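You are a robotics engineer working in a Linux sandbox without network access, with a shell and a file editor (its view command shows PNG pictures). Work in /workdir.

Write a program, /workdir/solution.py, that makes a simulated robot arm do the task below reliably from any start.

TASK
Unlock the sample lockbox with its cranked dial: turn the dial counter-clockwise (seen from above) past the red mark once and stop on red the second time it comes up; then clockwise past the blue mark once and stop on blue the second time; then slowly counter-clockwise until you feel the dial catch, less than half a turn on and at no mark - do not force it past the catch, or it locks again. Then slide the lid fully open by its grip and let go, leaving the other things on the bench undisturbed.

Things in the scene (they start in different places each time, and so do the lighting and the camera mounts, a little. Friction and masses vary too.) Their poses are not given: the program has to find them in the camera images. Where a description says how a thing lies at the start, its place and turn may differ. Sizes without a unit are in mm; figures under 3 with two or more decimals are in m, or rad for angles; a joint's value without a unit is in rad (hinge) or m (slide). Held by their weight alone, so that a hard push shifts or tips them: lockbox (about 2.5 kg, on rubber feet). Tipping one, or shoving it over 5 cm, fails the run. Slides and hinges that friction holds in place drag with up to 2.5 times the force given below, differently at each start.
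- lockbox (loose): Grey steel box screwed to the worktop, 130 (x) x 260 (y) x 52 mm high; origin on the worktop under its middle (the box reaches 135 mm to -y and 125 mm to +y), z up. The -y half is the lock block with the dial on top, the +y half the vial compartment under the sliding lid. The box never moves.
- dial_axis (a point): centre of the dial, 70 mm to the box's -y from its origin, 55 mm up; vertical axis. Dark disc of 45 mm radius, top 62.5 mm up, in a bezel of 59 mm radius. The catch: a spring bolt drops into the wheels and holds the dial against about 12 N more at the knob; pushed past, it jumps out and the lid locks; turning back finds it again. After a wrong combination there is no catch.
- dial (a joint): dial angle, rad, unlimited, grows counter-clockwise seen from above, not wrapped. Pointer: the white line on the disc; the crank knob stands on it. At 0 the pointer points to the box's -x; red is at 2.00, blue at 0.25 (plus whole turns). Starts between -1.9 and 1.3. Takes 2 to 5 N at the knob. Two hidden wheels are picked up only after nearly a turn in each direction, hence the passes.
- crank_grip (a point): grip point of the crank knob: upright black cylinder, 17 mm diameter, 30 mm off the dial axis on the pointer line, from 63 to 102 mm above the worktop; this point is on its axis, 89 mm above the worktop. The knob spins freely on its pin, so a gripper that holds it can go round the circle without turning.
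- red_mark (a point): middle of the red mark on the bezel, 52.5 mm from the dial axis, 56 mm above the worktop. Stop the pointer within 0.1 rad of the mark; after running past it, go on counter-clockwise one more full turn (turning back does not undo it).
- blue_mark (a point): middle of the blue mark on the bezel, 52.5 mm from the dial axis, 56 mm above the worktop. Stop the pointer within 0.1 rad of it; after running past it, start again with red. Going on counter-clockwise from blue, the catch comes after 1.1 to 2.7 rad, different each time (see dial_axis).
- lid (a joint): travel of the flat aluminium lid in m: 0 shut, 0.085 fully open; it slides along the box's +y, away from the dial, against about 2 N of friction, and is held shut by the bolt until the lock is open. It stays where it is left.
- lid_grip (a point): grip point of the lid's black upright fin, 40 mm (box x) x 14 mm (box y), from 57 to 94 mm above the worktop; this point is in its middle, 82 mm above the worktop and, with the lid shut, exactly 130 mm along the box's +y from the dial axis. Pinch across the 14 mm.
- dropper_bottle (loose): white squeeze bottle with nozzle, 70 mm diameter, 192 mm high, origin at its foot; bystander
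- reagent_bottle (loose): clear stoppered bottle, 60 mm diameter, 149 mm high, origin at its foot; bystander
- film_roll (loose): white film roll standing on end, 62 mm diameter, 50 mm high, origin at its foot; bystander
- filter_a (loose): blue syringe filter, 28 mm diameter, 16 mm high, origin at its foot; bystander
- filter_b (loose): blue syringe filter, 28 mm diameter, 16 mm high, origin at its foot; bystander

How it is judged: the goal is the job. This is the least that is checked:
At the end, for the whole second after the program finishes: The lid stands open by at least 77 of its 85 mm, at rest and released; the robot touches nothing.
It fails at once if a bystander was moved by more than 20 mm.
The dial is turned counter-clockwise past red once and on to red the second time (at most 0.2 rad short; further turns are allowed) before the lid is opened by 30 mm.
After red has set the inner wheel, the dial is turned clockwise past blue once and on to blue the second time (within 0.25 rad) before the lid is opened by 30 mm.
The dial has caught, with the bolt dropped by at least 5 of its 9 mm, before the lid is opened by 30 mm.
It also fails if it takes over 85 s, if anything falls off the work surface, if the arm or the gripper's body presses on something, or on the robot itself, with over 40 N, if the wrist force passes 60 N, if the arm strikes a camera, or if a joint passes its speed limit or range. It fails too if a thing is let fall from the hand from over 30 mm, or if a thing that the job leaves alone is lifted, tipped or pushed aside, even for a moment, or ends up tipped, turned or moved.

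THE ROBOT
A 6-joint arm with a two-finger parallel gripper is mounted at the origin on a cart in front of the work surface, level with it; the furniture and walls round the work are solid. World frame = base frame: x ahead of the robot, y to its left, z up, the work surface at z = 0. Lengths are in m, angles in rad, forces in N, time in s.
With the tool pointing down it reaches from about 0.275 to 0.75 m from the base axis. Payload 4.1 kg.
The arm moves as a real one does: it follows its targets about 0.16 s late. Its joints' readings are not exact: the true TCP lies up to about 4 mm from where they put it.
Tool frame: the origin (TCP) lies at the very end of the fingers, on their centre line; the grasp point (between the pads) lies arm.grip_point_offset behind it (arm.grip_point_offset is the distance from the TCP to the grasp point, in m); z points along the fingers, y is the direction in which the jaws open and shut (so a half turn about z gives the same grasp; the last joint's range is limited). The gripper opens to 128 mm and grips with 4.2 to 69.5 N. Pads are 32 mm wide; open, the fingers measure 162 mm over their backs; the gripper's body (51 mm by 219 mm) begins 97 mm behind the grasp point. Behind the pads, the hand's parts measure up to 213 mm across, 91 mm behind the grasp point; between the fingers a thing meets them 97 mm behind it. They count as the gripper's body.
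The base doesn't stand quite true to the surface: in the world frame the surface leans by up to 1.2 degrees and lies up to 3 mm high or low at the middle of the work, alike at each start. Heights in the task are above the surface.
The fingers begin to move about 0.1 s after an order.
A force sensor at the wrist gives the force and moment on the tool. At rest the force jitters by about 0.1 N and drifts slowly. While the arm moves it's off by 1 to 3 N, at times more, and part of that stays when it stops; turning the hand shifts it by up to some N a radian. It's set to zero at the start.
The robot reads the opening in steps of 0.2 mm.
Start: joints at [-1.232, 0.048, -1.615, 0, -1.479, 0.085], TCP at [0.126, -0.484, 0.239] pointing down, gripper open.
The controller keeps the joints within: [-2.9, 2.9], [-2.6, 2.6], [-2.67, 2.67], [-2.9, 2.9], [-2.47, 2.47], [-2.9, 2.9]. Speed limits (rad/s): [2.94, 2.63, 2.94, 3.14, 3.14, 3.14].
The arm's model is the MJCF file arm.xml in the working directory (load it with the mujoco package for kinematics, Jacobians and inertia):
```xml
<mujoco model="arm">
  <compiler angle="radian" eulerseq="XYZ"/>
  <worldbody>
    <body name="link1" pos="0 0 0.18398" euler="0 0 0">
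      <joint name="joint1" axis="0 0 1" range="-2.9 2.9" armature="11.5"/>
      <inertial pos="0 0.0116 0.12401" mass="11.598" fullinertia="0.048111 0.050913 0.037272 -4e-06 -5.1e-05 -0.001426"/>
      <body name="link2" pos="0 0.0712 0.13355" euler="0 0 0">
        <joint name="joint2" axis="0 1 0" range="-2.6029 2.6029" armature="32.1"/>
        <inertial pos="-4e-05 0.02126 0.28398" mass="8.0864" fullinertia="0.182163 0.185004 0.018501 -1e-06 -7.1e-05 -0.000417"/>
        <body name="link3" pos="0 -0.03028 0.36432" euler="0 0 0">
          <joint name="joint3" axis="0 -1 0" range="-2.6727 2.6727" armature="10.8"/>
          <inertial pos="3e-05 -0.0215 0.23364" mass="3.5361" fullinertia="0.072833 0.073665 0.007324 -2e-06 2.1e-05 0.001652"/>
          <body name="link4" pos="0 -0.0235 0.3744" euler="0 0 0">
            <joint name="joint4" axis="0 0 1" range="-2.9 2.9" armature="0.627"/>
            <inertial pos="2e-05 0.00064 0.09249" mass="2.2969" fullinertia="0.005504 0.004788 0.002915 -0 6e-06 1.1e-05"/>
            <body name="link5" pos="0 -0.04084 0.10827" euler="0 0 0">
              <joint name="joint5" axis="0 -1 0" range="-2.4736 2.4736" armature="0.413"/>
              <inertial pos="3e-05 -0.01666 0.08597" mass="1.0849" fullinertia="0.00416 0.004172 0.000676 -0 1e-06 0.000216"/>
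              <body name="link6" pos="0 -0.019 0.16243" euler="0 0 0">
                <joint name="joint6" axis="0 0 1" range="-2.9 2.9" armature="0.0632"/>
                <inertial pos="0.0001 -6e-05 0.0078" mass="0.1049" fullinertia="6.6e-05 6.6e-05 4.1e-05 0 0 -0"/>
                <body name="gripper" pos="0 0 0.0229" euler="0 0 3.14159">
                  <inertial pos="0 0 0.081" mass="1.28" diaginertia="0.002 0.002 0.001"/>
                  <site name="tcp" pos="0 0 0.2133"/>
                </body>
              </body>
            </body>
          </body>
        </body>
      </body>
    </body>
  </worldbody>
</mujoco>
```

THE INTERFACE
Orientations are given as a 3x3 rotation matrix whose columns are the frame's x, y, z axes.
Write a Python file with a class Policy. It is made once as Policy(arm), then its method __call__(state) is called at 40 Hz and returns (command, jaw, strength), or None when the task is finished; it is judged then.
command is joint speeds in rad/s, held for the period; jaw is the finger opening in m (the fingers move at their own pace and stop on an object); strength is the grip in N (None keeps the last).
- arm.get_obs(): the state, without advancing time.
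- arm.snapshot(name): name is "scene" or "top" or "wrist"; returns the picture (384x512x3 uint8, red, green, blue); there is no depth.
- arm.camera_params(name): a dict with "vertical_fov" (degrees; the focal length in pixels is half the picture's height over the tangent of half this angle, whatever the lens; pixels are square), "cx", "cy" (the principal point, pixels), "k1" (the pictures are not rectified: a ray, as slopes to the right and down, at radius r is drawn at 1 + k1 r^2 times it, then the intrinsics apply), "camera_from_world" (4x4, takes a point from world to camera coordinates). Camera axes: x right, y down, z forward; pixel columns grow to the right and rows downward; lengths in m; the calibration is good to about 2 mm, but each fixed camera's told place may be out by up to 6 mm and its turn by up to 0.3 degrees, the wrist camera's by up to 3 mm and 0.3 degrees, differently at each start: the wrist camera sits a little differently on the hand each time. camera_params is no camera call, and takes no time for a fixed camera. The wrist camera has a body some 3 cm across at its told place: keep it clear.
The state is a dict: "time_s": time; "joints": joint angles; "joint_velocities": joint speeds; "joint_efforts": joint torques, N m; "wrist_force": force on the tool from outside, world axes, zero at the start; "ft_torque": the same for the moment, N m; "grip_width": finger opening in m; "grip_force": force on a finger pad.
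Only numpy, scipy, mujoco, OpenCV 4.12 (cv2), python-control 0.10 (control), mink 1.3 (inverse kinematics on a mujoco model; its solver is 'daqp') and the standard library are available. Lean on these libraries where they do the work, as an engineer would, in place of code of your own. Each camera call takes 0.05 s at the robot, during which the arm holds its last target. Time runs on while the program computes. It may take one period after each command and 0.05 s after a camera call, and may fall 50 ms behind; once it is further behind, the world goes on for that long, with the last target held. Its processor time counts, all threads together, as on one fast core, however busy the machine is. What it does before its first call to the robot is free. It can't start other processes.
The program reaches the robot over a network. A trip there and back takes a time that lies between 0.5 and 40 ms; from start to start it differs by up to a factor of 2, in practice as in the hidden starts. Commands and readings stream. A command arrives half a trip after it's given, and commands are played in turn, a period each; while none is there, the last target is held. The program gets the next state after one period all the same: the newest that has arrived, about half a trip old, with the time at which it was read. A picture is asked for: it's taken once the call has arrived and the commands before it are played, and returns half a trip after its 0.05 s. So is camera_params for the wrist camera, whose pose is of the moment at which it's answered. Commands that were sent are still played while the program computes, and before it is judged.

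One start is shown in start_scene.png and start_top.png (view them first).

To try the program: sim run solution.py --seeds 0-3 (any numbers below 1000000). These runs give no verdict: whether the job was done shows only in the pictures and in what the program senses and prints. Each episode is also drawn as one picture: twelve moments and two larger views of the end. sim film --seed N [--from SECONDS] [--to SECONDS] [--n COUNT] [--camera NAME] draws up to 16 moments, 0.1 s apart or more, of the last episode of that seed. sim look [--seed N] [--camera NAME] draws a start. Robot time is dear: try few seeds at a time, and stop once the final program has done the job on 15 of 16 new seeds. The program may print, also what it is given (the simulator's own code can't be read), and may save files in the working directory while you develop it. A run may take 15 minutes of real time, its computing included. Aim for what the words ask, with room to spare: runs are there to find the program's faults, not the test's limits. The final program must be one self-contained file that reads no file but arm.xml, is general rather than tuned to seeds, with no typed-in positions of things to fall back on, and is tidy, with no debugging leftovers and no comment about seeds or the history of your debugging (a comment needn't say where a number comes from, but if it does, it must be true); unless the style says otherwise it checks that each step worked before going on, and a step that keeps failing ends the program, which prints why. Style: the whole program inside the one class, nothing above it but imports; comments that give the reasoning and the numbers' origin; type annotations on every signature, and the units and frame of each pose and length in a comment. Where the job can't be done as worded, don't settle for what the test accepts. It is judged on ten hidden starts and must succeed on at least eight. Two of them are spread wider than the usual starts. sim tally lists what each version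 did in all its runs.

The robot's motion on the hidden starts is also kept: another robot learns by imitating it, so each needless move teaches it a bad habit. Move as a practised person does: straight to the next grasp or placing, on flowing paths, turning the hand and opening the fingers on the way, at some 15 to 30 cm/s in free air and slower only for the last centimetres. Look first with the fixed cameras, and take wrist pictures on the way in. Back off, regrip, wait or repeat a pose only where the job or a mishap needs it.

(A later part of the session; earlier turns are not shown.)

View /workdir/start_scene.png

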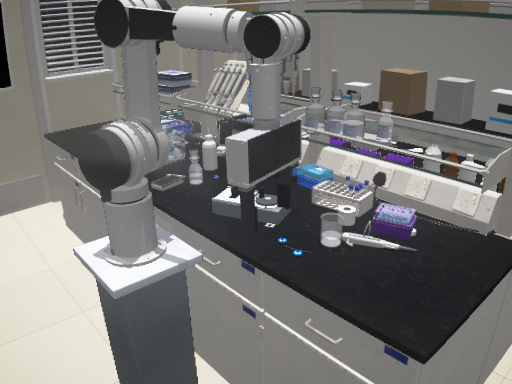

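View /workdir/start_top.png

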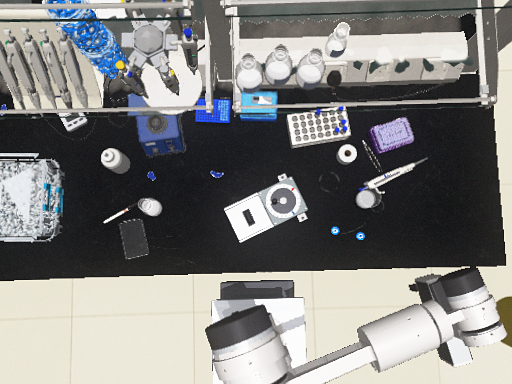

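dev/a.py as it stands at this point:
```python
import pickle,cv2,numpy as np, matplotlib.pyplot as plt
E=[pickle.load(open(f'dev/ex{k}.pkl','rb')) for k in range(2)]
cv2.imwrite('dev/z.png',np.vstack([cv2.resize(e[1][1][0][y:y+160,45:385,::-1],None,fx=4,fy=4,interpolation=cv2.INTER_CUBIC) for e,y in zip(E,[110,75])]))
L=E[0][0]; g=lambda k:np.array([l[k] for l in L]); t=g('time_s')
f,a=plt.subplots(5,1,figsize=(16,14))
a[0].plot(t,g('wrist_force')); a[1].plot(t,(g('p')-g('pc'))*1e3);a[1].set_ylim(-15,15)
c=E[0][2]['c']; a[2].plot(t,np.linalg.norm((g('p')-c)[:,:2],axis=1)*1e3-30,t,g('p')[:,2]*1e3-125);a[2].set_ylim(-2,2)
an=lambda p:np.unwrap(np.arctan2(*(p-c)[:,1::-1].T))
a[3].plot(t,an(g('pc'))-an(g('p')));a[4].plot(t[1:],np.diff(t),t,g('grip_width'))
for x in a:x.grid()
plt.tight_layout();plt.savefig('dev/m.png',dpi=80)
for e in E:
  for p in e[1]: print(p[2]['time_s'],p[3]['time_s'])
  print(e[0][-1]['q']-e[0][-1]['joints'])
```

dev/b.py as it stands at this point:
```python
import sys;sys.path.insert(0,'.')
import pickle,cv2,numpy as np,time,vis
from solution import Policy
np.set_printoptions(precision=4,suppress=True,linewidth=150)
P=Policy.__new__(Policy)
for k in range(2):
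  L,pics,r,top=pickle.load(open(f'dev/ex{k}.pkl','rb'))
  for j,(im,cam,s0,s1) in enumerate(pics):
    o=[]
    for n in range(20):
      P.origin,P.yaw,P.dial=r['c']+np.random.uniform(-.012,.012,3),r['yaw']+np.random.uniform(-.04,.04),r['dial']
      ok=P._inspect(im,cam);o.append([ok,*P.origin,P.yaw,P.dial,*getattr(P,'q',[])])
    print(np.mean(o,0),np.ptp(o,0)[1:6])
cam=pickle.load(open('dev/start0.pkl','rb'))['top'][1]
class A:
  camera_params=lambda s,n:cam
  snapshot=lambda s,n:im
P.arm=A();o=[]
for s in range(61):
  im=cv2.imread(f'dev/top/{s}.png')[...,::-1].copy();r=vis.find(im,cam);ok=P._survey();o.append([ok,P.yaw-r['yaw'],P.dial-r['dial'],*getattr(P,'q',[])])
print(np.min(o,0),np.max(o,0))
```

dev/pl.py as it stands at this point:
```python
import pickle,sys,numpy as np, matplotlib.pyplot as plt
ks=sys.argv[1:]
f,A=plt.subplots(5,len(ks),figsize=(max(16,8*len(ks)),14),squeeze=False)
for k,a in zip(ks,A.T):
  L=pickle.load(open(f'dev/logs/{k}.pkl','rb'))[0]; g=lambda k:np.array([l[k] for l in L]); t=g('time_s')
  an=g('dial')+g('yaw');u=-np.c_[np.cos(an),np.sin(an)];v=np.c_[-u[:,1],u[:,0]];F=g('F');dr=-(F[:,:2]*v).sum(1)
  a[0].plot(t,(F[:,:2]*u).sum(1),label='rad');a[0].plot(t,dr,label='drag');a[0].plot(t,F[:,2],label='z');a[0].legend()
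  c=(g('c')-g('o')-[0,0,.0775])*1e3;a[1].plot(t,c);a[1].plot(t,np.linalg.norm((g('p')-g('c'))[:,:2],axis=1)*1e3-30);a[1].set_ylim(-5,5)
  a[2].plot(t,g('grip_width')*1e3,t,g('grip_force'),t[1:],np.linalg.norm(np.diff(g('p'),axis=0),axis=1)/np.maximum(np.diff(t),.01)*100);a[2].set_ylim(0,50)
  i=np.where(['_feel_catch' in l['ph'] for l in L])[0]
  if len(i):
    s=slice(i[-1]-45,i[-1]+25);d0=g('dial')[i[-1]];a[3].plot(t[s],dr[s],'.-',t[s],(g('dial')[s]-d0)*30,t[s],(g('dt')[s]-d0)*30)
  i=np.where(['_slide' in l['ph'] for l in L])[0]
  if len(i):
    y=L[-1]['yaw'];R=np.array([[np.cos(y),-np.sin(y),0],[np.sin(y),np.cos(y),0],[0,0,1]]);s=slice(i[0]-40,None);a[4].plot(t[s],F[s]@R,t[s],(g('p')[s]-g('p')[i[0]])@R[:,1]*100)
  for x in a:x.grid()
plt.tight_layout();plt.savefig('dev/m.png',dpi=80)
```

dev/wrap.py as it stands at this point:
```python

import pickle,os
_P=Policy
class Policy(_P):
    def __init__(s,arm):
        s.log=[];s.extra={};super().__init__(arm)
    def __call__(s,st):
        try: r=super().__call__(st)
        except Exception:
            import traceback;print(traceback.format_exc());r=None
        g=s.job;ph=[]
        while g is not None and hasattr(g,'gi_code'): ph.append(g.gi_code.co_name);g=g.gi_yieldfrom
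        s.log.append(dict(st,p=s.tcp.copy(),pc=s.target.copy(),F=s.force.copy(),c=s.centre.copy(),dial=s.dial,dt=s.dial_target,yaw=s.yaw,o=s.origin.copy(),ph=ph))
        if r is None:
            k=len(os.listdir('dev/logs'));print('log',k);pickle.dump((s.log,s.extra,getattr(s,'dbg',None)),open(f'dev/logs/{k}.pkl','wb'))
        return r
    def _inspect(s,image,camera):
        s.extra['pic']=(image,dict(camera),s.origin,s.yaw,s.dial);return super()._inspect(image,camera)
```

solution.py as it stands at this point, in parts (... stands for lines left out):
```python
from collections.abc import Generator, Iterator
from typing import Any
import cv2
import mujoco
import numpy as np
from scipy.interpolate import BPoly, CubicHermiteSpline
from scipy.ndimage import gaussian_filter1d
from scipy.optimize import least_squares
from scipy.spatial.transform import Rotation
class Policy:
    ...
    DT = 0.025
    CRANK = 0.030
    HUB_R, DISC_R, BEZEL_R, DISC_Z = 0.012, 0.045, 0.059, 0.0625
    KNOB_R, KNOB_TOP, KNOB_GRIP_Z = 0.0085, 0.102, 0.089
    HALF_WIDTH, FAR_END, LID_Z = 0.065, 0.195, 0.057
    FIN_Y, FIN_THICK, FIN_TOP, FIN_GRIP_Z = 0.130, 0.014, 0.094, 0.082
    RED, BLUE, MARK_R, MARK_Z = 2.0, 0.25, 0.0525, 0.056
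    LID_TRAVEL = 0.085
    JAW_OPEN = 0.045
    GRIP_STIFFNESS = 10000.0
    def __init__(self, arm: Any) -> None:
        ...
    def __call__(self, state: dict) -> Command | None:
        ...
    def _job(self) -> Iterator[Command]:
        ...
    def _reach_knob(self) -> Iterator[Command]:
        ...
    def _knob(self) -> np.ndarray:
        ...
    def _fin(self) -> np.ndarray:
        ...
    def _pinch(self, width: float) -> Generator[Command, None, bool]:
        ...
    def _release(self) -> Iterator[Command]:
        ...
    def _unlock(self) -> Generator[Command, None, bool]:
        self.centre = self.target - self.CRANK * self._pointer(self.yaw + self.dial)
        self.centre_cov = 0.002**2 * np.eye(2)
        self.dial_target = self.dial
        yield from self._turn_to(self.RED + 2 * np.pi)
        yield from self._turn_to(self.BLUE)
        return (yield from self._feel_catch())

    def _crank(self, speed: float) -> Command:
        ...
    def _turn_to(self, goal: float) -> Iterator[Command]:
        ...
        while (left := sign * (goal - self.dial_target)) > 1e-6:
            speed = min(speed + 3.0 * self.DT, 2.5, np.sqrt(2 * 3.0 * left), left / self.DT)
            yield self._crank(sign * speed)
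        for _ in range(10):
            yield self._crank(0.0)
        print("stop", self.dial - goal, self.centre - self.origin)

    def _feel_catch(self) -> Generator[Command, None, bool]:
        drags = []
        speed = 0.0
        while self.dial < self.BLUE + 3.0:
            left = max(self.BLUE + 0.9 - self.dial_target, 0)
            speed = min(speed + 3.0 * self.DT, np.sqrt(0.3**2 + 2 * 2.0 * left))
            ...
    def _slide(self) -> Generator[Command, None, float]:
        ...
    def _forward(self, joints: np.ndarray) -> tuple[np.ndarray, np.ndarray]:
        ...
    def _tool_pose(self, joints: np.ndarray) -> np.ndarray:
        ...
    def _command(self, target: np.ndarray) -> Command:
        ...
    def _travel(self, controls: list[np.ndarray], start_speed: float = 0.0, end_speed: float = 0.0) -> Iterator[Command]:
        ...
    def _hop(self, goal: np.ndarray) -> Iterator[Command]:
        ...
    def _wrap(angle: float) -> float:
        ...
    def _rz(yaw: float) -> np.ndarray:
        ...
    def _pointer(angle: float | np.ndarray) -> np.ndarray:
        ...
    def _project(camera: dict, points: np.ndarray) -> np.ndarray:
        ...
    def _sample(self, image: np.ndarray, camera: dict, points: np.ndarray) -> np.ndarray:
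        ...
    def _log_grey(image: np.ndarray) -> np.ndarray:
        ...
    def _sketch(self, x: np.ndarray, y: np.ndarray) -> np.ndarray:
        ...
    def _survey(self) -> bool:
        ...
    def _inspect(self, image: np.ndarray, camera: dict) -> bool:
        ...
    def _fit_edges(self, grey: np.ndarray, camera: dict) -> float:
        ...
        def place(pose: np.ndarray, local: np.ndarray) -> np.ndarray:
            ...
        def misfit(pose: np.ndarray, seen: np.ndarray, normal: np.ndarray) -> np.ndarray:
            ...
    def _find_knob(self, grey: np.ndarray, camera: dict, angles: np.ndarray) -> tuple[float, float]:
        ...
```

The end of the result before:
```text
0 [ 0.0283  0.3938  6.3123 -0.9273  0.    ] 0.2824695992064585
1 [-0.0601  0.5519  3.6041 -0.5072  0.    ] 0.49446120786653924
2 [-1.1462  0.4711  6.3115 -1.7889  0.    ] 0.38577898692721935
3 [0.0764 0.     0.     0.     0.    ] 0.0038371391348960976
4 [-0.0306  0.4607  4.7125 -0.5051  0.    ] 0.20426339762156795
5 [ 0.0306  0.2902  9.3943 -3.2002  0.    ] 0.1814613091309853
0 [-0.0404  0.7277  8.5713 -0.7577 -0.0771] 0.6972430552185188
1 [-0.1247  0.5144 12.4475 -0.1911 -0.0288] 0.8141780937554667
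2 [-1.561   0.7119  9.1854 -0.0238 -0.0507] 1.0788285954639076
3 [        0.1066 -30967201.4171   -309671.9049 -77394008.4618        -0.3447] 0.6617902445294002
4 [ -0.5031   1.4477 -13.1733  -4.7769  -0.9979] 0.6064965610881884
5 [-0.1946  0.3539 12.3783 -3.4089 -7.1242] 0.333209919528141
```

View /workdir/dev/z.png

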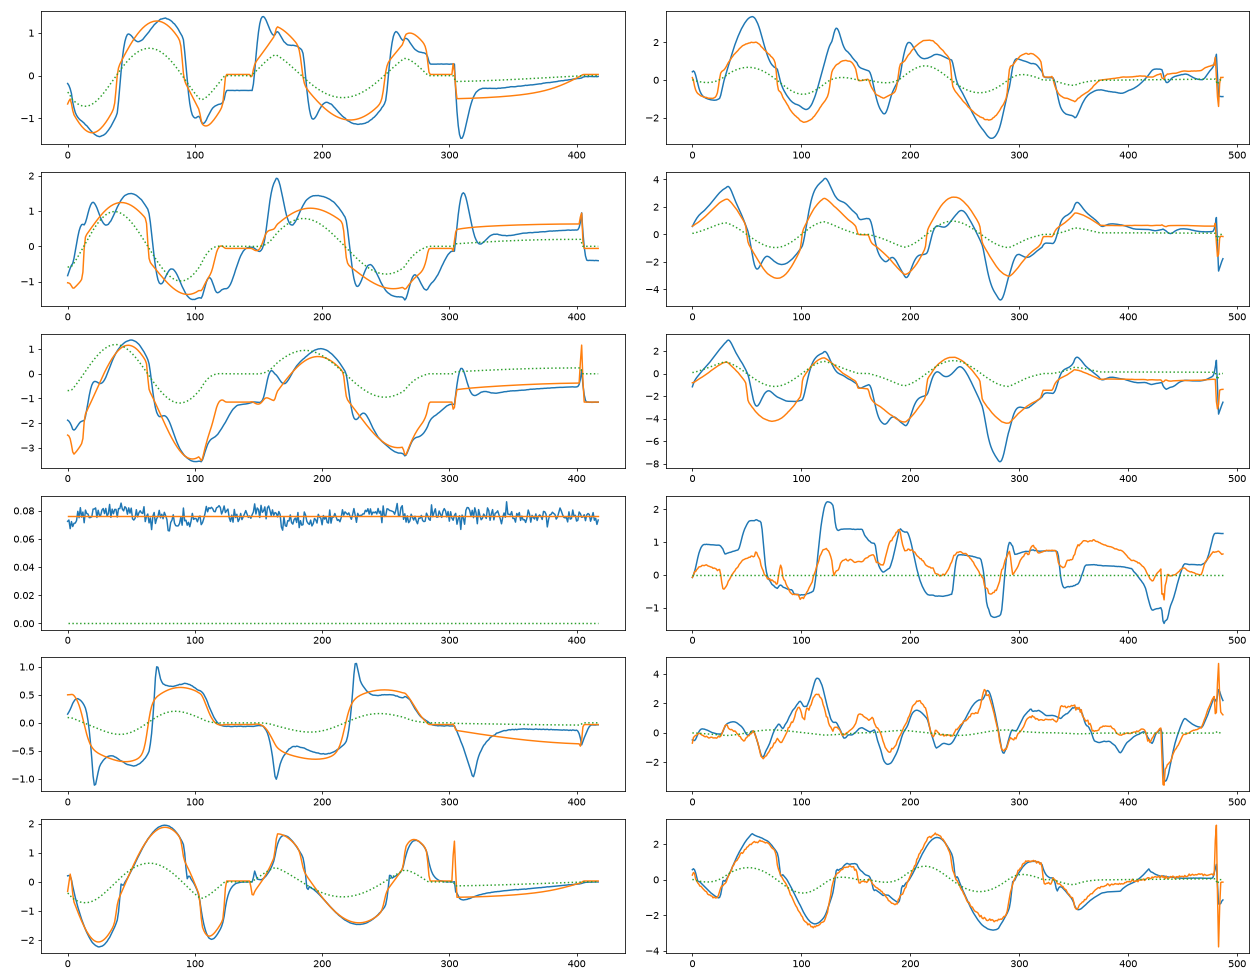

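```bash
cd /workdir; cat > solution.py <<'E'
from collections.abc import Iterator
from typing import Any

import cv2
import mujoco
import numpy as np
from scipy.interpolate import BPoly, CubicHermiteSpline
from scipy.ndimage import gaussian_filter1d
from scipy.optimize import least_squares
from scipy.spatial.transform import Rotation


class Policy:
    """Dials the lockbox's combination, feels for the catch and slides the lid open.

    The top camera finds the box, and one wrist picture on the way in refines its pose.
    The hand points down throughout, jaws along the box's y: the knob spins freely and
    the fin is pinched that way. What error the cameras leave is taken up by feel.

    Units are m, rad, s and N. Places and forces are in the world frame unless a comment
    says "box frame", which has the box's axes and its origin on the worktop under the
    dial axis. Each step is a generator of commands; it raises RuntimeError if it fails.
    """

    Command = tuple[np.ndarray, float, float]  # joint speeds (rad/s), jaw (m), grip (N)
    DT = 0.025  # s, control period

    # The box, from the task's description (m, box frame). The radius of the dial's
    # bright hub is not given there and was read from pictures.
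    HALF_WIDTH, NEAR_END, FAR_END = 0.065, -0.065, 0.195
    HUB_R, DISC_R, BEZEL_R, DISC_Z = 0.012, 0.045, 0.059, 0.0625
    CRANK_R, KNOB_R, KNOB_TOP, KNOB_GRIP_Z = 0.030, 0.0085, 0.102, 0.089
    FIN_Y, FIN_WIDTH, FIN_THICKNESS, FIN_GRIP_Z = 0.130, 0.040, 0.014, 0.082
    LID_Z, LID_TRAVEL = 0.057, 0.085
    MARK_R, MARK_Z = 0.0525, 0.056
    RED, BLUE = 2.0, 0.25  # rad, dial angles of the marks
    CATCH_FROM, CATCH_TO = 0.85, 3.0  # rad past blue: the stated 1.1 to 2.7, with margins

    JAW_OPEN = 0.045  # m: 14 mm clear on each side of the knob
    SOFT_GRIP, FIRM_GRIP = 8.0, 35.0  # N, for meeting a handle and for driving it
    # The box stands by its weight alone and slides once the hand pulls up on it, so the
    # hand leans on each handle a little.
    LEAN = 7.0  # N, downwards
    # The hand yields to force at this rate. Against the arm's roughly 15 N/mm that is a
    # loop of 3 rad/s, slow enough for the 0.2 s measured from command to reading.
    GIVE = 0.0002  # m/s per N
    OVERLOAD = 35.0  # N at the wrist, well under the 60 N allowed
    ATTEMPTS = 3
    LAST_START = 52.0  # s: a further attempt may need 30 of the 85 s allowed

    def __init__(self, arm: Any) -> None:
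        self.arm = arm
        self.model = mujoco.MjModel.from_xml_path("arm.xml")
        self.data = mujoco.MjData(self.model)
        cv2.setNumThreads(1)  # the time of all threads counts

        self.state = arm.get_obs()
        self.joint_target = self.state["joints"].copy()  # rad
        tool = self._tool_pose(self.joint_target)
        self.camera_from_tool = arm.camera_params("wrist")["camera_from_world"] @ tool
        self.tcp = tool[:3, 3].copy()  # m, world, as read
        self.target = self.tcp.copy()  # m, world, TCP as commanded
        self.hand_yaw = np.arctan2(tool[1, 0], tool[0, 0])  # rad, world, as commanded
        self.jaw, self.strength = self.JAW_OPEN, self.SOFT_GRIP
        self.force = np.zeros(3)  # N, world, on the tool
        self.force_zero = np.zeros(3)  # N, world, sensor's offset before the last grasp

        self.origin = np.zeros(3)  # m, world, origin of the box frame
        self.yaw = 0.0  # rad, box frame about the world's z
        self.dial = self.dial_target = 0.0  # rad, dial angle as read and as commanded
        self.lid = 0.0  # m, lid travel so far
        # The circle that the TCP follows with the knob in hand: its centre x, y, z
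        # (m, world) and its plane's slopes dz/dx, dz/dy, with their covariance.
        self.circle, self.circle_cov = np.zeros(5), np.eye(5)
        self.sink = 0.0  # m, how far below that plane the TCP is sent in order to lean
        self.job = self._job()

    def __call__(self, state: dict) -> Command | None:
        self.state = state
        self.tcp = self._tool_pose(state["joints"])[:3, 3]
        self.force = state["wrist_force"] - self.force_zero
        return next(self.job, None)

    # ---- The job ----

    def _job(self) -> Iterator[Command]:
        """Runs the steps; after a mishap, lets go, rises and starts from a fresh look."""
        if not any(self._survey() for _ in range(self.ATTEMPTS)):
            print("Giving up: the top camera shows no lockbox.")
            return
        for attempt in range(1, self.ATTEMPTS + 1):
            try:
                if self.lid < 0.015:  # m; a lid that went further is past its bolt
                    yield from self._reach_knob()
                    yield from self._pinch("knob", 2 * self.KNOB_R)
                    yield from self._unlock()
                    yield from self._release()
                yield from self._reach_fin()
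                yield from self._pinch("lid's fin", self.FIN_THICKNESS)
                yield from self._slide()
            except RuntimeError as mishap:
                print(f"Attempt {attempt} failed: {mishap}.")
                self.target = self.tcp.copy()  # drop whatever load the hand is under
                yield from self._withdraw(0.09)
                if self.state["time_s"] > self.LAST_START:
                    break
            else:
                yield from self._withdraw(0.05)
                print(f"Done: the lid is open by {1000 * self.lid:.1f} mm.")
                return
        print("Giving up: no attempt or no time is left.")

    def _reach_knob(self) -> Iterator[Command]:
        """One sweep down onto the knob, slowing on the way for the wrist picture."""
        # From this TCP place, just short of the dial, the fingers hide none of the disc
        # and the wrist stays below the shelf over the bench.
        view = self.origin + self._rz(self._grasp_yaw()) @ [-0.04, -0.05, 0.175]
        high, low = np.array([0, 0, 0.085]), np.array([0, 0, 0.055])  # m above the grasp
        heading = self._knob_grasp() + high - view
        lead_in = min(1.0, np.linalg.norm(view - self.target) / 0.3)  # less if already near
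        yield from self._travel([view - lead_in * heading, view], end_speed=0.1)
        if not any(self._inspect(*self._wrist_picture()) for _ in range(self.ATTEMPTS)):
            raise RuntimeError("the wrist pictures do not match the lockbox")
        knob = self._knob_grasp()
        yield from self._travel([view + 0.4 * heading, knob + high, knob + low, knob], 0.1)

    def _reach_fin(self) -> Iterator[Command]:
        """An arch from the hand's place down onto the fin."""
        local = [0, self.FIN_Y + self.lid, self.FIN_GRIP_Z - self.arm.grip_point_offset]
        fin = self.origin + self._rz(self.yaw) @ local  # m, world, TCP at the grasp
        here = np.r_[self.target[:2], fin[2]]
        # These lift the fingertips some 20 mm over the knob's top.
        low, high = np.array([0, 0, 0.05]), np.array([0, 0, 0.07])
        rise = [here + up for up in (low, high) if fin[2] + up[2] > self.target[2]]
        yield from self._travel([*rise, fin + high, fin + low, fin])

    def _pinch(self, name: str, width: float) -> Iterator[Command]:
        """Closes softly on a handle `width` (m) thick, centres on it, then firms up."""
        self.jaw, self.strength = 0.0, self.SOFT_GRIP
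        # The fingers need over 0.2 s to arrive: time to zero the drifting force sensor.
        readings = []
        for _ in range(8):
            yield self._command(self.target)
            readings.append(self.state["wrist_force"])
        self.force_zero = np.mean(readings[3:], axis=0)
        held = 0  # periods in a row with the handle between the pads
        for _ in range(50):
            on_handle = abs(self.state["grip_width"] - width) < 0.003
            held = held + 1 if on_handle and self.state["grip_force"] > 2 else 0
            if held > 10:
                return
            self.strength = min(self.SOFT_GRIP + 4 * held, self.FIRM_GRIP)
            excess = self.force - [0, 0, self.LEAN if held else 0]
            yield self._command(self.target + self.GIVE * self.DT * excess)
        raise RuntimeError(f"the fingers missed the {name}")

    def _release(self) -> Iterator[Command]:
        """Opens the fingers and holds still until they are off the handle, 1 s at most."""
        self.jaw = self.JAW_OPEN
        for _ in range(40):
            if self.state["grip_width"] > 2 * self.KNOB_R + 0.002:
                return
            yield self._command(self.target)

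    def _withdraw(self, height: float) -> Iterator[Command]:
        """Lets go and rises by `height` (m)."""
        yield from self._release()
        yield from self._travel([self.target + [0, 0, height]])

    def _check_hold(self, name: str, width: float) -> None:
        """Fails if the handle, `width` (m) thick, has left the fingers or is stuck."""
        if abs(self.state["grip_width"] - width) > 0.004:
            raise RuntimeError(f"the {name} slipped from the fingers")
        if np.linalg.norm(self.force) > self.OVERLOAD:
            raise RuntimeError(f"the {name} is jammed")

    def _unlock(self) -> Iterator[Command]:
        """With the knob in hand: red, blue, catch."""
        centre = self.tcp - self.CRANK_R * self._pointer(self.yaw + self.dial)
        self.circle = np.r_[centre, 0, 0]
        # The wrist camera leaves about 2 mm of doubt; the bench leans by up to 0.02 rad.
        self.circle_cov = np.diag([0.002, 0.002, 0.001, 0.015, 0.015]) ** 2
        self.sink = self.tcp[2] - self.target[2]
        self.dial_target = self.dial

        turn = 2 * np.pi
        # Red counts as passed only if it starts clearly (0.3 rad) ahead of the pointer.
        first_red = self.RED + turn * np.ceil((self.dial + 0.3 - self.RED) / turn)
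        red = first_red + turn
        blue = red - (self.RED - self.BLUE) - turn
        yield from self._turn_to("red", red)
        yield from self._turn_to("blue", blue)
        yield from self._feel_catch(blue)

        # The pads centre the knob along the box's y, so that way the circle places the
        # box better than the camera did.
        along = self._rz(self.yaw)[:, 1]
        self.origin = self.origin + along * ((self.circle[:3] - self.origin) @ along)

    def _turn_to(self, name: str, goal: float) -> Iterator[Command]:
        """Cranks to the dial angle `goal` (rad) and stops there without overshoot."""
        top_speed, ramp = 2.2, 2.5  # rad/s, rad/s^2
        sign, speed = np.sign(goal - self.dial_target), 0.0
        while (left := sign * (goal - self.dial_target)) > 1e-6:
            speed = min(speed + ramp * self.DT, top_speed, np.sqrt(2 * ramp * left))
            yield self._crank(sign * min(speed * self.DT, left))
        # The arm is late: let it arrive, to within a third of the 0.1 rad allowed.
        for waited in range(40):
            if waited >= 8 and abs(self.dial - goal) < 0.033:
                return
            yield self._crank(0.0)
        if abs(self.dial - goal) > 0.07:
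            raise RuntimeError(f"the dial stopped {self.dial - goal:+.2f} rad from {name}")

    def _feel_catch(self, blue: float) -> Iterator[Command]:
        """Creeps on from the dial angle `blue` (rad) until the dial resists."""
        creep, ramp = 0.3, 1.5  # rad/s, rad/s^2
        # A quarter of the 12 N that the catch holds, as the late arm pushes on a little.
        resisting = 3.0  # N above the dial's friction
        speed, drags = 0.0, []
        while self.dial < blue + self.CATCH_TO:
            free = max(blue + self.CATCH_FROM - self.dial_target, 0.0)
            speed = min(speed + ramp * self.DT, np.sqrt(creep**2 + 2 * ramp * free))
            yield self._crank(speed * self.DT)
            if self.dial > blue + 0.2:  # by now the friction has changed direction
                drags.append(-self.force @ self._pointer(self.yaw + self.dial + np.pi / 2))
            if self.dial < blue + self.CATCH_FROM:
                continue
            if min(drags[-2:]) > np.median(drags) + resisting:
                # Take back the command's lead and 0.03 rad more, which unloads the bolt.
                yield self._crank(self.dial - 0.03 - self.dial_target)
                for _ in range(8):
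                    yield self._crank(0.0)
                return
        raise RuntimeError("the dial did not catch")

    def _crank(self, step: float) -> Command:
        """Updates the circle by feel and sends the knob `step` (rad) further round it."""
        self._check_hold("knob", 2 * self.KNOB_R)
        # Where the knob would put an unloaded TCP: the hand gives beyond its joints, by
        # a measured 45 N/mm vertically and an assumed 15 N/mm sideways.
        spoke = self.tcp + self.force / [15e3, 15e3, 45e3] - self.circle[:3]
        radius = np.linalg.norm(spoke[:2])
        # Kalman filter on two facts: the knob keeps its radius and stays in its plane.
        # The centre may wander, in case the box or the grasp creeps.
        error = np.array([radius - self.CRANK_R, spoke[2] - spoke[:2] @ self.circle[3:]])
        rows = np.array([[*spoke[:2] / radius, 0, 0, 0], [0, 0, 1, *spoke[:2]]])
        cov = self.circle_cov + np.diag([5e-5, 5e-5, 1e-5, 0, 0]) ** 2
        gain = cov @ rows.T @ np.linalg.inv(rows @ cov @ rows.T + np.diag([3e-3, 5e-4]) ** 2)
        self.circle = self.circle + gain @ error
        self.circle_cov = cov - gain @ rows @ cov

        self.dial += self._wrap(np.arctan2(-spoke[1], -spoke[0]) - self.yaw - self.dial)
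        self.sink += self.GIVE * self.DT * (self.LEAN - self.force[2])
        self.dial_target += step
        wanted = self.CRANK_R * self._pointer(self.yaw + self.dial_target)
        wanted[2] = wanted[:2] @ self.circle[3:] - self.sink
        return self._command(self.circle[:3] + wanted)

    def _slide(self) -> Iterator[Command]:
        """Draws the lid to its end stop, yielding across its rails."""
        along = self._rz(self.yaw)[:, 1]
        along[2] = along[:2] @ self.circle[3:]  # the rails lean as the dial does
        shut = self.tcp - self.lid * along  # m, world, TCP with the lid shut
        creep, ramp = 0.01, 0.2  # m/s, m/s^2
        blocked = 9.0  # N; the lid's friction is 5 N at most
        speed, drag, sent = 0.0, 0.0, self.lid
        while drag < blocked and sent < self.LID_TRAVEL + 0.006:
            # Creep until the lid has proved free of its bolt, and for the last 3 mm.
            free = max(self.LID_TRAVEL - 0.003 - sent, 0.0) if self.lid > 0.003 else 0.0
            speed = min(speed + ramp * self.DT, np.sqrt(creep**2 + 2 * ramp * free))
            excess = self.force - (self.force @ along) * along - [0, 0, self.LEAN]
            yield self._command(self.target + self.DT * (speed * along + self.GIVE * excess))
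            self._check_hold("lid's fin", self.FIN_THICKNESS)
            sent, self.lid = (self.target - shut) @ along, (self.tcp - shut) @ along
            drag = -self.force @ along
        if self.lid < self.LID_TRAVEL - 0.004:
            raise RuntimeError(f"the lid stuck at {1000 * self.lid:.0f} mm")
        yield self._command(self.target + (self.lid - sent) * along)  # stop pushing

    def _knob_grasp(self) -> np.ndarray:
        """The TCP's place (m, world) for holding the knob."""
        height = self.KNOB_GRIP_Z - self.arm.grip_point_offset
        return self.origin + self.CRANK_R * self._pointer(self.yaw + self.dial) + [0, 0, height]

    def _grasp_yaw(self) -> float:
        """Of the two hand yaws (rad, world) with the jaws along the box's y, the smaller."""
        return self._wrap(2 * self.yaw) / 2

    # ---- Moving ----

    def _travel(
        self, controls: list[np.ndarray], start_speed: float = 0.0, end_speed: float = 0.0
    ) -> Iterator[Command]:
        """Follows a Bezier curve (control points in m, world; speeds in m/s) in free air,
        turning the hand to the box on the way."""
        top_speed, speed_up, slow_down = 0.28, 0.6, 0.25  # m/s, m/s^2, m/s^2
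        curve = BPoly(np.array([self.target, *controls])[:, None], [0, 1])
        knots = np.linspace(0, 1, 200)
        arc = np.r_[0, np.cumsum(np.linalg.norm(np.diff(curve(knots), axis=0), axis=1))]
        first_yaw, turn = self.hand_yaw, self._grasp_yaw() - self.hand_yaw
        done, speed = 0.0, start_speed
        while done < arc[-1]:
            braking = np.sqrt(end_speed**2 + 2 * slow_down * (arc[-1] - done))
            speed = min(speed + speed_up * self.DT, top_speed, braking)
            done = min(done + speed * self.DT, arc[-1])
            self.hand_yaw = first_yaw + turn * np.sin(np.pi / 2 * done / arc[-1])
            yield self._command(curve(np.interp(done, arc, knots)))

    def _command(self, target: np.ndarray) -> Command:
        """Sends the TCP, pointing down, to `target` (m, world) within one period.

        Steps go from the last target, not from the late readings, so nothing oscillates.
        """
        wanted = self._rz(self.hand_yaw) @ np.diag([1.0, -1.0, -1.0])
        joints, jacobian = self.joint_target.copy(), np.zeros((6, 6))
        site = self.model.site("tcp").id
        for _ in range(2):  # Newton steps; two suffice for so short a move
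            tool = self._tool_pose(joints)
            mujoco.mj_comPos(self.model, self.data)
            mujoco.mj_jacSite(self.model, self.data, jacobian[:3], jacobian[3:], site)
            twist = Rotation.from_matrix(wanted @ tool[:3, :3].T).as_rotvec()
            joints += np.linalg.lstsq(jacobian, np.r_[target - tool[:3, 3], twist], rcond=1e-3)[0]
        speeds = (joints - self.joint_target) / self.DT
        speeds /= max(1.0, np.abs(speeds).max() / 2.0)  # the lowest limit is 2.63 rad/s
        self.joint_target = self.joint_target + speeds * self.DT
        self.target = target
        return speeds, self.jaw, self.strength

    def _tool_pose(self, joints: np.ndarray) -> np.ndarray:
        """The tool frame in the world (4x4, m) at the given joint angles (rad)."""
        self.data.qpos[:] = joints
        mujoco.mj_kinematics(self.model, self.data)
        site, pose = self.data.site("tcp"), np.eye(4)
        pose[:3, :3], pose[:3, 3] = site.xmat.reshape(3, 3), site.xpos
        return pose

    # ---- Seeing ----

    def _survey(self) -> bool:
        """Finds box and knob in the top picture, to about 1 cm; tells whether it did."""
        camera = self.arm.camera_params("top")
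        grey = self._log_grey(self.arm.snapshot("top"))
        # The dial looks alike at any yaw: seek it in a plan of the bench within reach.
        cell, half = 0.003, 16  # m, about a pixel; cells from the dial's axis to its bezel
        x, y = np.mgrid[0.2:0.85:cell, -0.7:0.7:cell]
        plan = np.dstack([x, y, np.full_like(x, self.DISC_Z)])
        dial = self._sketch(*(cell * np.mgrid[-half : half + 1, -half : half + 1]))
        match = cv2.matchTemplate(self._sample(grey, camera, plan), dial, cv2.TM_CCOEFF_NORMED)
        peaks = np.argwhere(match == cv2.dilate(match, np.ones((11, 11))))
        peaks = peaks[np.argsort(-match[tuple(peaks.T)])[:3]]
        origins = plan[tuple(peaks.T + half)] * [1, 1, 0]

        # About each candidate, try the whole box, with a rim of bench, at every yaw.
        x, y = np.mgrid[-0.078:0.079:0.006, -0.08:0.211:0.006].reshape(2, -1)  # m, box frame
        sketch, points = self._sketch(x, y)[None], np.c_[x, y, np.full_like(x, self.LID_Z)]
        yaws = np.arange(-np.pi, np.pi, 0.04)
        turned = np.array([points @ self._rz(yaw).T for yaw in yaws])
        views = [self._sample(grey, camera, turned + origin) for origin in origins]
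        scores = np.hstack([cv2.matchTemplate(v, sketch, cv2.TM_CCOEFF_NORMED) for v in views])
        best_yaw, best_origin = np.unravel_index(scores.argmax(), scores.shape)
        self.origin, self.yaw = origins[best_origin], yaws[best_yaw]
        self.dial = self._find_knob(grey, camera, self.origin, self.yaw)[0]
        return scores.max() > 0.65  # the box scores over 0.8, other things up to about 0.5

    def _sketch(self, x: np.ndarray, y: np.ndarray) -> np.ndarray:
        """The box's log grey from above at x, y (m, box frame), as judged from pictures."""
        r = np.hypot(x, y)
        box = (abs(x) < self.HALF_WIDTH) & (y > self.NEAR_END) & (y < self.FAR_END)
        lid = box & (y > (self.NEAR_END + self.FAR_END) / 2)
        fin = (abs(x) < self.FIN_WIDTH / 2) & (abs(y - self.FIN_Y) < self.FIN_THICKNESS / 2)
        parts = [r < self.HUB_R, r < self.DISC_R, r < self.BEZEL_R, fin, lid, box]
        grey = np.select(parts, [230, 105, 245, 45, 245, 170], default=30)
        return np.log(grey + 30).astype(np.float32)

    def _wrist_picture(self) -> tuple[np.ndarray, dict]:
        """A wrist picture, with the camera's parameters at the moment it was taken."""
        before = self.state
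        image = self.arm.snapshot("wrist")
        after = self.arm.get_obs()
        # The arm may be moving, so go back to the start of the call's 0.05 s.
        keys = ("time_s", "joints", "joint_velocities")
        joints = CubicHermiteSpline(*([before[key], after[key]] for key in keys))
        tool = self._tool_pose(joints(after["time_s"] - 0.05))
        pose = self.camera_from_tool @ np.linalg.inv(tool)
        return image, {**self.wrist_camera, "camera_from_world": pose}

    def _inspect(self, image: np.ndarray, camera: dict) -> bool:
        """Refines box and knob from a wrist picture; tells whether the picture agreed."""
        grey = self._log_grey(image)
        origin, yaw, agreement = self._fit_edges(grey, camera)
        dial, contrast = self._find_knob(grey, camera, origin, yaw)
        # The stops rest on the yaw, so see that the red mark is where that puts it.
        offsets = np.arange(-0.4, 0.4, 0.01)  # rad
        arc = origin + self.MARK_R * self._pointer(yaw + self.RED + offsets) + [0, 0, self.MARK_Z]
        colour = self._sample(image, camera, arc[None])[0].astype(float)
        redness = colour[:, 0] - colour[:, 1:].max(1)
        red = redness > max(20, redness.max() / 2)
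        if agreement < 0.6 or contrast < 0.2 or not red.any() or abs(offsets[red].mean()) > 0.06:
            return False
        self.origin, self.yaw, self.dial = origin, yaw, dial
        return True

    def _fit_edges(self, grey: np.ndarray, camera: dict) -> tuple[np.ndarray, float, float]:
        """Fits the disc's rim, for the place, and the lid's rails, for the yaw. Returns the
        box's origin (m, world), its yaw (rad) and the share of edge points that agree."""
        ring = self._pointer(np.linspace(0, 2 * np.pi, 48, endpoint=False))
        rail = np.array([[self.HALF_WIDTH, y, self.LID_Z] for y in np.linspace(0.075, 0.18, 14)])
        # Edge points (m, box frame), and at each the direction to its darker side.
        points = np.vstack([self.DISC_R * ring + [0, 0, self.DISC_Z], rail, rail * [-1, 1, 1]])
        darker = np.vstack([-ring, np.repeat([[1, 0, 0], [-1, 0, 0]], len(rail), axis=0)])

        def place(pose: np.ndarray, local: np.ndarray) -> np.ndarray:
            return local @ self._rz(pose[3]).T + pose[:3]

        def misfit(pose: np.ndarray, seen: np.ndarray, normal: np.ndarray) -> np.ndarray:
            return ((self._project(camera, place(pose, points)) - seen) * normal).sum(1)

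        pose = np.r_[self.origin, self.yaw]
        for reach in (0.020, 0.008, 0.003):  # m searched to either side of each edge
            across = np.linspace(-reach, reach, 49)[:, None]
            lines = place(pose, points[:, None] + across * darker[:, None])
            # A wide filter answers to true steps, not to the thin grooves by the rails.
            shades = self._sample(grey, camera, lines)
            slope = gaussian_filter1d(shades, 4, axis=1, order=1, mode="nearest")
            seen = self._project(camera, lines[np.arange(len(lines)), slope.argmin(1)])
            normal = self._project(camera, lines[:, -1]) - self._project(camera, lines[:, 0])
            normal /= np.linalg.norm(normal, axis=1, keepdims=True)
            fit = least_squares(
                misfit, pose, args=(seen, normal), loss="cauchy", f_scale=150 * reach, max_nfev=12
            )
            pose = fit.x
        return pose[:3], pose[3], np.mean(abs(fit.fun) < 1.0)  # within a pixel

    def _find_knob(
        self, grey: np.ndarray, camera: dict, origin: np.ndarray, yaw: float
    ) -> tuple[float, float]:
        """The dial angle (rad) at which the knob's outline is darkest against its
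        surround, and by how much, for a box at `origin` (m, world) and `yaw` (rad)."""
        angles = np.arange(-np.pi, np.pi, 0.015)
        eye = np.linalg.inv(camera["camera_from_world"])[:3, 3]
        foot = origin + self.CRANK_R * self._pointer(angles + yaw) + [0, 0, self.DISC_Z]
        ring = self._pointer(np.linspace(0, 2 * np.pi, 32, endpoint=False))
        # A cylinder's outline is the near half of its foot and the far half of its top.
        far = (foot - eye) @ ring.T > 0
        axis = foot[:, None] + far[..., None] * np.array([0, 0, self.KNOB_TOP - self.DISC_Z])
        inside = self._sample(grey, camera, axis + (self.KNOB_R - 0.002) * ring)
        outside = self._sample(grey, camera, axis + (self.KNOB_R + 0.0025) * ring)
        score = np.clip(outside - inside, -0.5, 0.5).mean(1) - inside.mean(1)
        return angles[score.argmax()], score.max() - np.median(score)

    def _sample(self, image: np.ndarray, camera: dict, points: np.ndarray) -> np.ndarray:
        """The picture's values at a 2-D array of points (m, world)."""
        pixels = self._project(camera, points).astype(np.float32)
        return cv2.remap(image, pixels, None, cv2.INTER_LINEAR, borderMode=cv2.BORDER_REPLICATE)

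    @staticmethod
    def _project(camera: dict, points: np.ndarray) -> np.ndarray:
        """The pixels (column, row) of points (m, world) in a picture 384 rows high."""
        pose = camera["camera_from_world"]
        local = points @ pose[:3, :3].T + pose[:3, 3]
        slope = local[..., :2] / local[..., 2:]
        slope = slope * (1 + camera["k1"] * (slope**2).sum(-1, keepdims=True))
        focal = 192 / np.tan(np.radians(camera["vertical_fov"]) / 2)
        return focal * slope + [camera["cx"], camera["cy"]]

    @staticmethod
    def _log_grey(image: np.ndarray) -> np.ndarray:
        """Log brightness, so that edges stay strong in shadow; the offset calms dark noise."""
        grey = cv2.cvtColor(image, cv2.COLOR_RGB2GRAY).astype(np.float32)
        return cv2.GaussianBlur(np.log(grey + 30), (0, 0), 0.6)

    # ---- Geometry ----

    @staticmethod
    def _pointer(angle: float | np.ndarray) -> np.ndarray:
        """Level unit vectors turned by `angle` (rad) from -x, as the dial counts."""
        return np.stack([-np.cos(angle), -np.sin(angle), np.zeros_like(angle)], axis=-1)

    @staticmethod
    def _rz(yaw: float) -> np.ndarray:
        """The rotation by `yaw` (rad) about z."""
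        return Rotation.from_rotvec([0, 0, yaw]).as_matrix()

    @staticmethod
    def _wrap(angle: float) -> float:
        """The same angle (rad) within half a turn of zero."""
        return (angle + np.pi) % (2 * np.pi) - np.pi
E
python - <<'E'
s=open('solution.py').read()
s=s.replace('''        self.camera_from_tool = arm.camera_params("wrist")["camera_from_world"] @ tool
''','''        self.wrist_camera = arm.camera_params("wrist")
        self.camera_from_tool = self.wrist_camera["camera_from_world"] @ tool  # 4x4, m
''')
open('solution.py','w').write(s)
E
sed -i 's/c=s.centre.copy()/c=s.circle[:3].copy(),tilt=s.circle[3:].copy(),lid=s.lid/' dev/wrap.py
cat > dev/sum.py <<'E'
import pickle,sys,numpy as np
np.set_printoptions(precision=1,suppress=True,linewidth=200)
for k in sys.argv[1:]:
  L=pickle.load(open(f'dev/logs/{k}.pkl','rb'))[0]; g=lambda k:np.array([l[k] for l in L]); ph=lambda n:np.where([n in l['ph'] for l in L])[0]
  d=g('dial');an=d+g('yaw');u=-np.c_[np.cos(an),np.sin(an)];v=np.c_[-u[:,1],u[:,0]];F=g('F');dr=-(F[:,:2]*v).sum(1);fr=(F[:,:2]*u).sum(1)
  U,C,S=ph('_unlock'),ph('_feel_catch'),ph('_slide');y=L[-1]['yaw'];R=np.array([[np.cos(y),-np.sin(y),0],[np.sin(y),np.cos(y),0],[0,0,1]])
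  c=(g('c')-L[U[0]]['o'])@R[:,:2]*1e3;C2=C[d[C]>1.1];m=np.median(dr[C[d[C]>.45]]);sn=C2[dr[C2].argmin()];pre=C2[C2<sn-3]
  print(k,f'red {d[U].max()-2-2*np.pi:+.3f} blue {d[U[d[U].argmax():]].min()-.25:+.3f} Fz {F[U,2].min():.0f}..{F[U,2].max():.0f} Fr {abs(fr[U]).max():.0f} c',c[U[0]],c[U[140]],c[U[-1]],f'drag {m:.1f} pre {(dr[pre].max()-m if len(pre) else 0):.1f} snap {dr[sn]-m:.1f}@{d[sn]:.2f} peak {dr[C[-12:]].max()-m:.1f} end {d[C[-1]]:.2f}', f'lid {L[-1]["lid"]*1e3:.1f}',*([(F[S]@R).min(0),(F[S]@R).max(0),round(np.median(F[S]@R[:,1]),1)] if len(S) else []))
E
python dev/b.py; cat solution.py dev/wrap.py > dev/t.py; sim run dev/t.py --seeds 0-2; python dev/pl.py 1 2 3; python dev/sum.py 1 2 3
```

View /workdir/dev/m.png

```text
[ 1.      0.5172 -0.204   0.0045  0.1645 -1.8816] [0.     0.     0.0001 0.0003 0.    ]
[ 1.      0.518  -0.2039  0.0049  0.1627 -1.8793] [0.0001 0.0001 0.0004 0.0197 0.03  ]
[ 1.      0.5183 -0.2039  0.0054  0.1584 -1.8756] [0.0001 0.0001 0.0004 0.0117 0.015 ]
[ 1.      0.6237 -0.0065  0.0027  0.1971  0.0827] [0.     0.     0.0001 0.0002 0.015 ]
[ 1.      0.6245 -0.0065  0.0041  0.1972  0.0684] [0.     0.     0.0001 0.0004 0.    ]
[ 1.      0.6247 -0.0062  0.0044  0.1982  0.0684] [0.     0.     0.0001 0.0003 0.    ]
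[ 1.   -0.04 -0.27] [1.    0.05  0.285]
seed 0: ran (25.35 s)
  peaks (forces smoothed over 0.04 s; joint_speed as a share of its limit): {'wrist_N': 14.28, 'joint_speed': 0.22}
  printed:
    Done: the lid is open by 85.3 mm.
    log 1
seed 1: ran (28.17 s)
  peaks (forces smoothed over 0.04 s; joint_speed as a share of its limit): {'wrist_N': 15.78, 'joint_speed': 0.23}
  printed:
    Done: the lid is open by 85.3 mm.
    log 2
seed 2: ran (28.57 s)
  peaks (forces smoothed over 0.04 s; joint_speed as a share of its limit): {'wrist_N': 14.6, 'joint_speed': 0.21}
  printed:
    Done: the lid is open by 85.3 mm.
    log 3
seed 0 drawn, picture: /workdir/pics/film_7_0.png
seed 1 drawn, picture: /workdir/pics/film_7_1.png
seed 2 drawn, picture: /workdir/pics/film_7_2.png
3 run
1 red -0.066 blue +0.017 Fz -3..13 Fr 8 c [ 1.2 -0.1] [0.4 1. ] [0.2 0.9] drag 2.1 pre 0.7 snap -12.5@1.65 peak 5.2 end 1.91 lid 85.3 [-1.1 -9.5  0.6] [5.3 0.9 9.3] -3.5
2 red -0.054 blue +0.012 Fz -1..14 Fr 9 c [ 1.4 -0.5] [ 0.2 -1.4] [ 0.1 -1.5] drag 2.8 pre 0.7 snap -14.7@2.09 peak 5.7 end 2.36 lid 85.3 [-1.1 -9.   5.3] [ 3.1 -0.5 11.4] -2.9
3 red -0.062 blue +0.007 Fz 1..14 Fr 9 c [1.  0.1] [0.9 1.8] [0.8 1.6] drag 2.7 pre 0.7 snap -11.3@2.59 peak 5.5 end 2.86 lid 85.3 [-1.2 -9.4  4.7] [ 2.6  0.7 10.8] -3.7
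```

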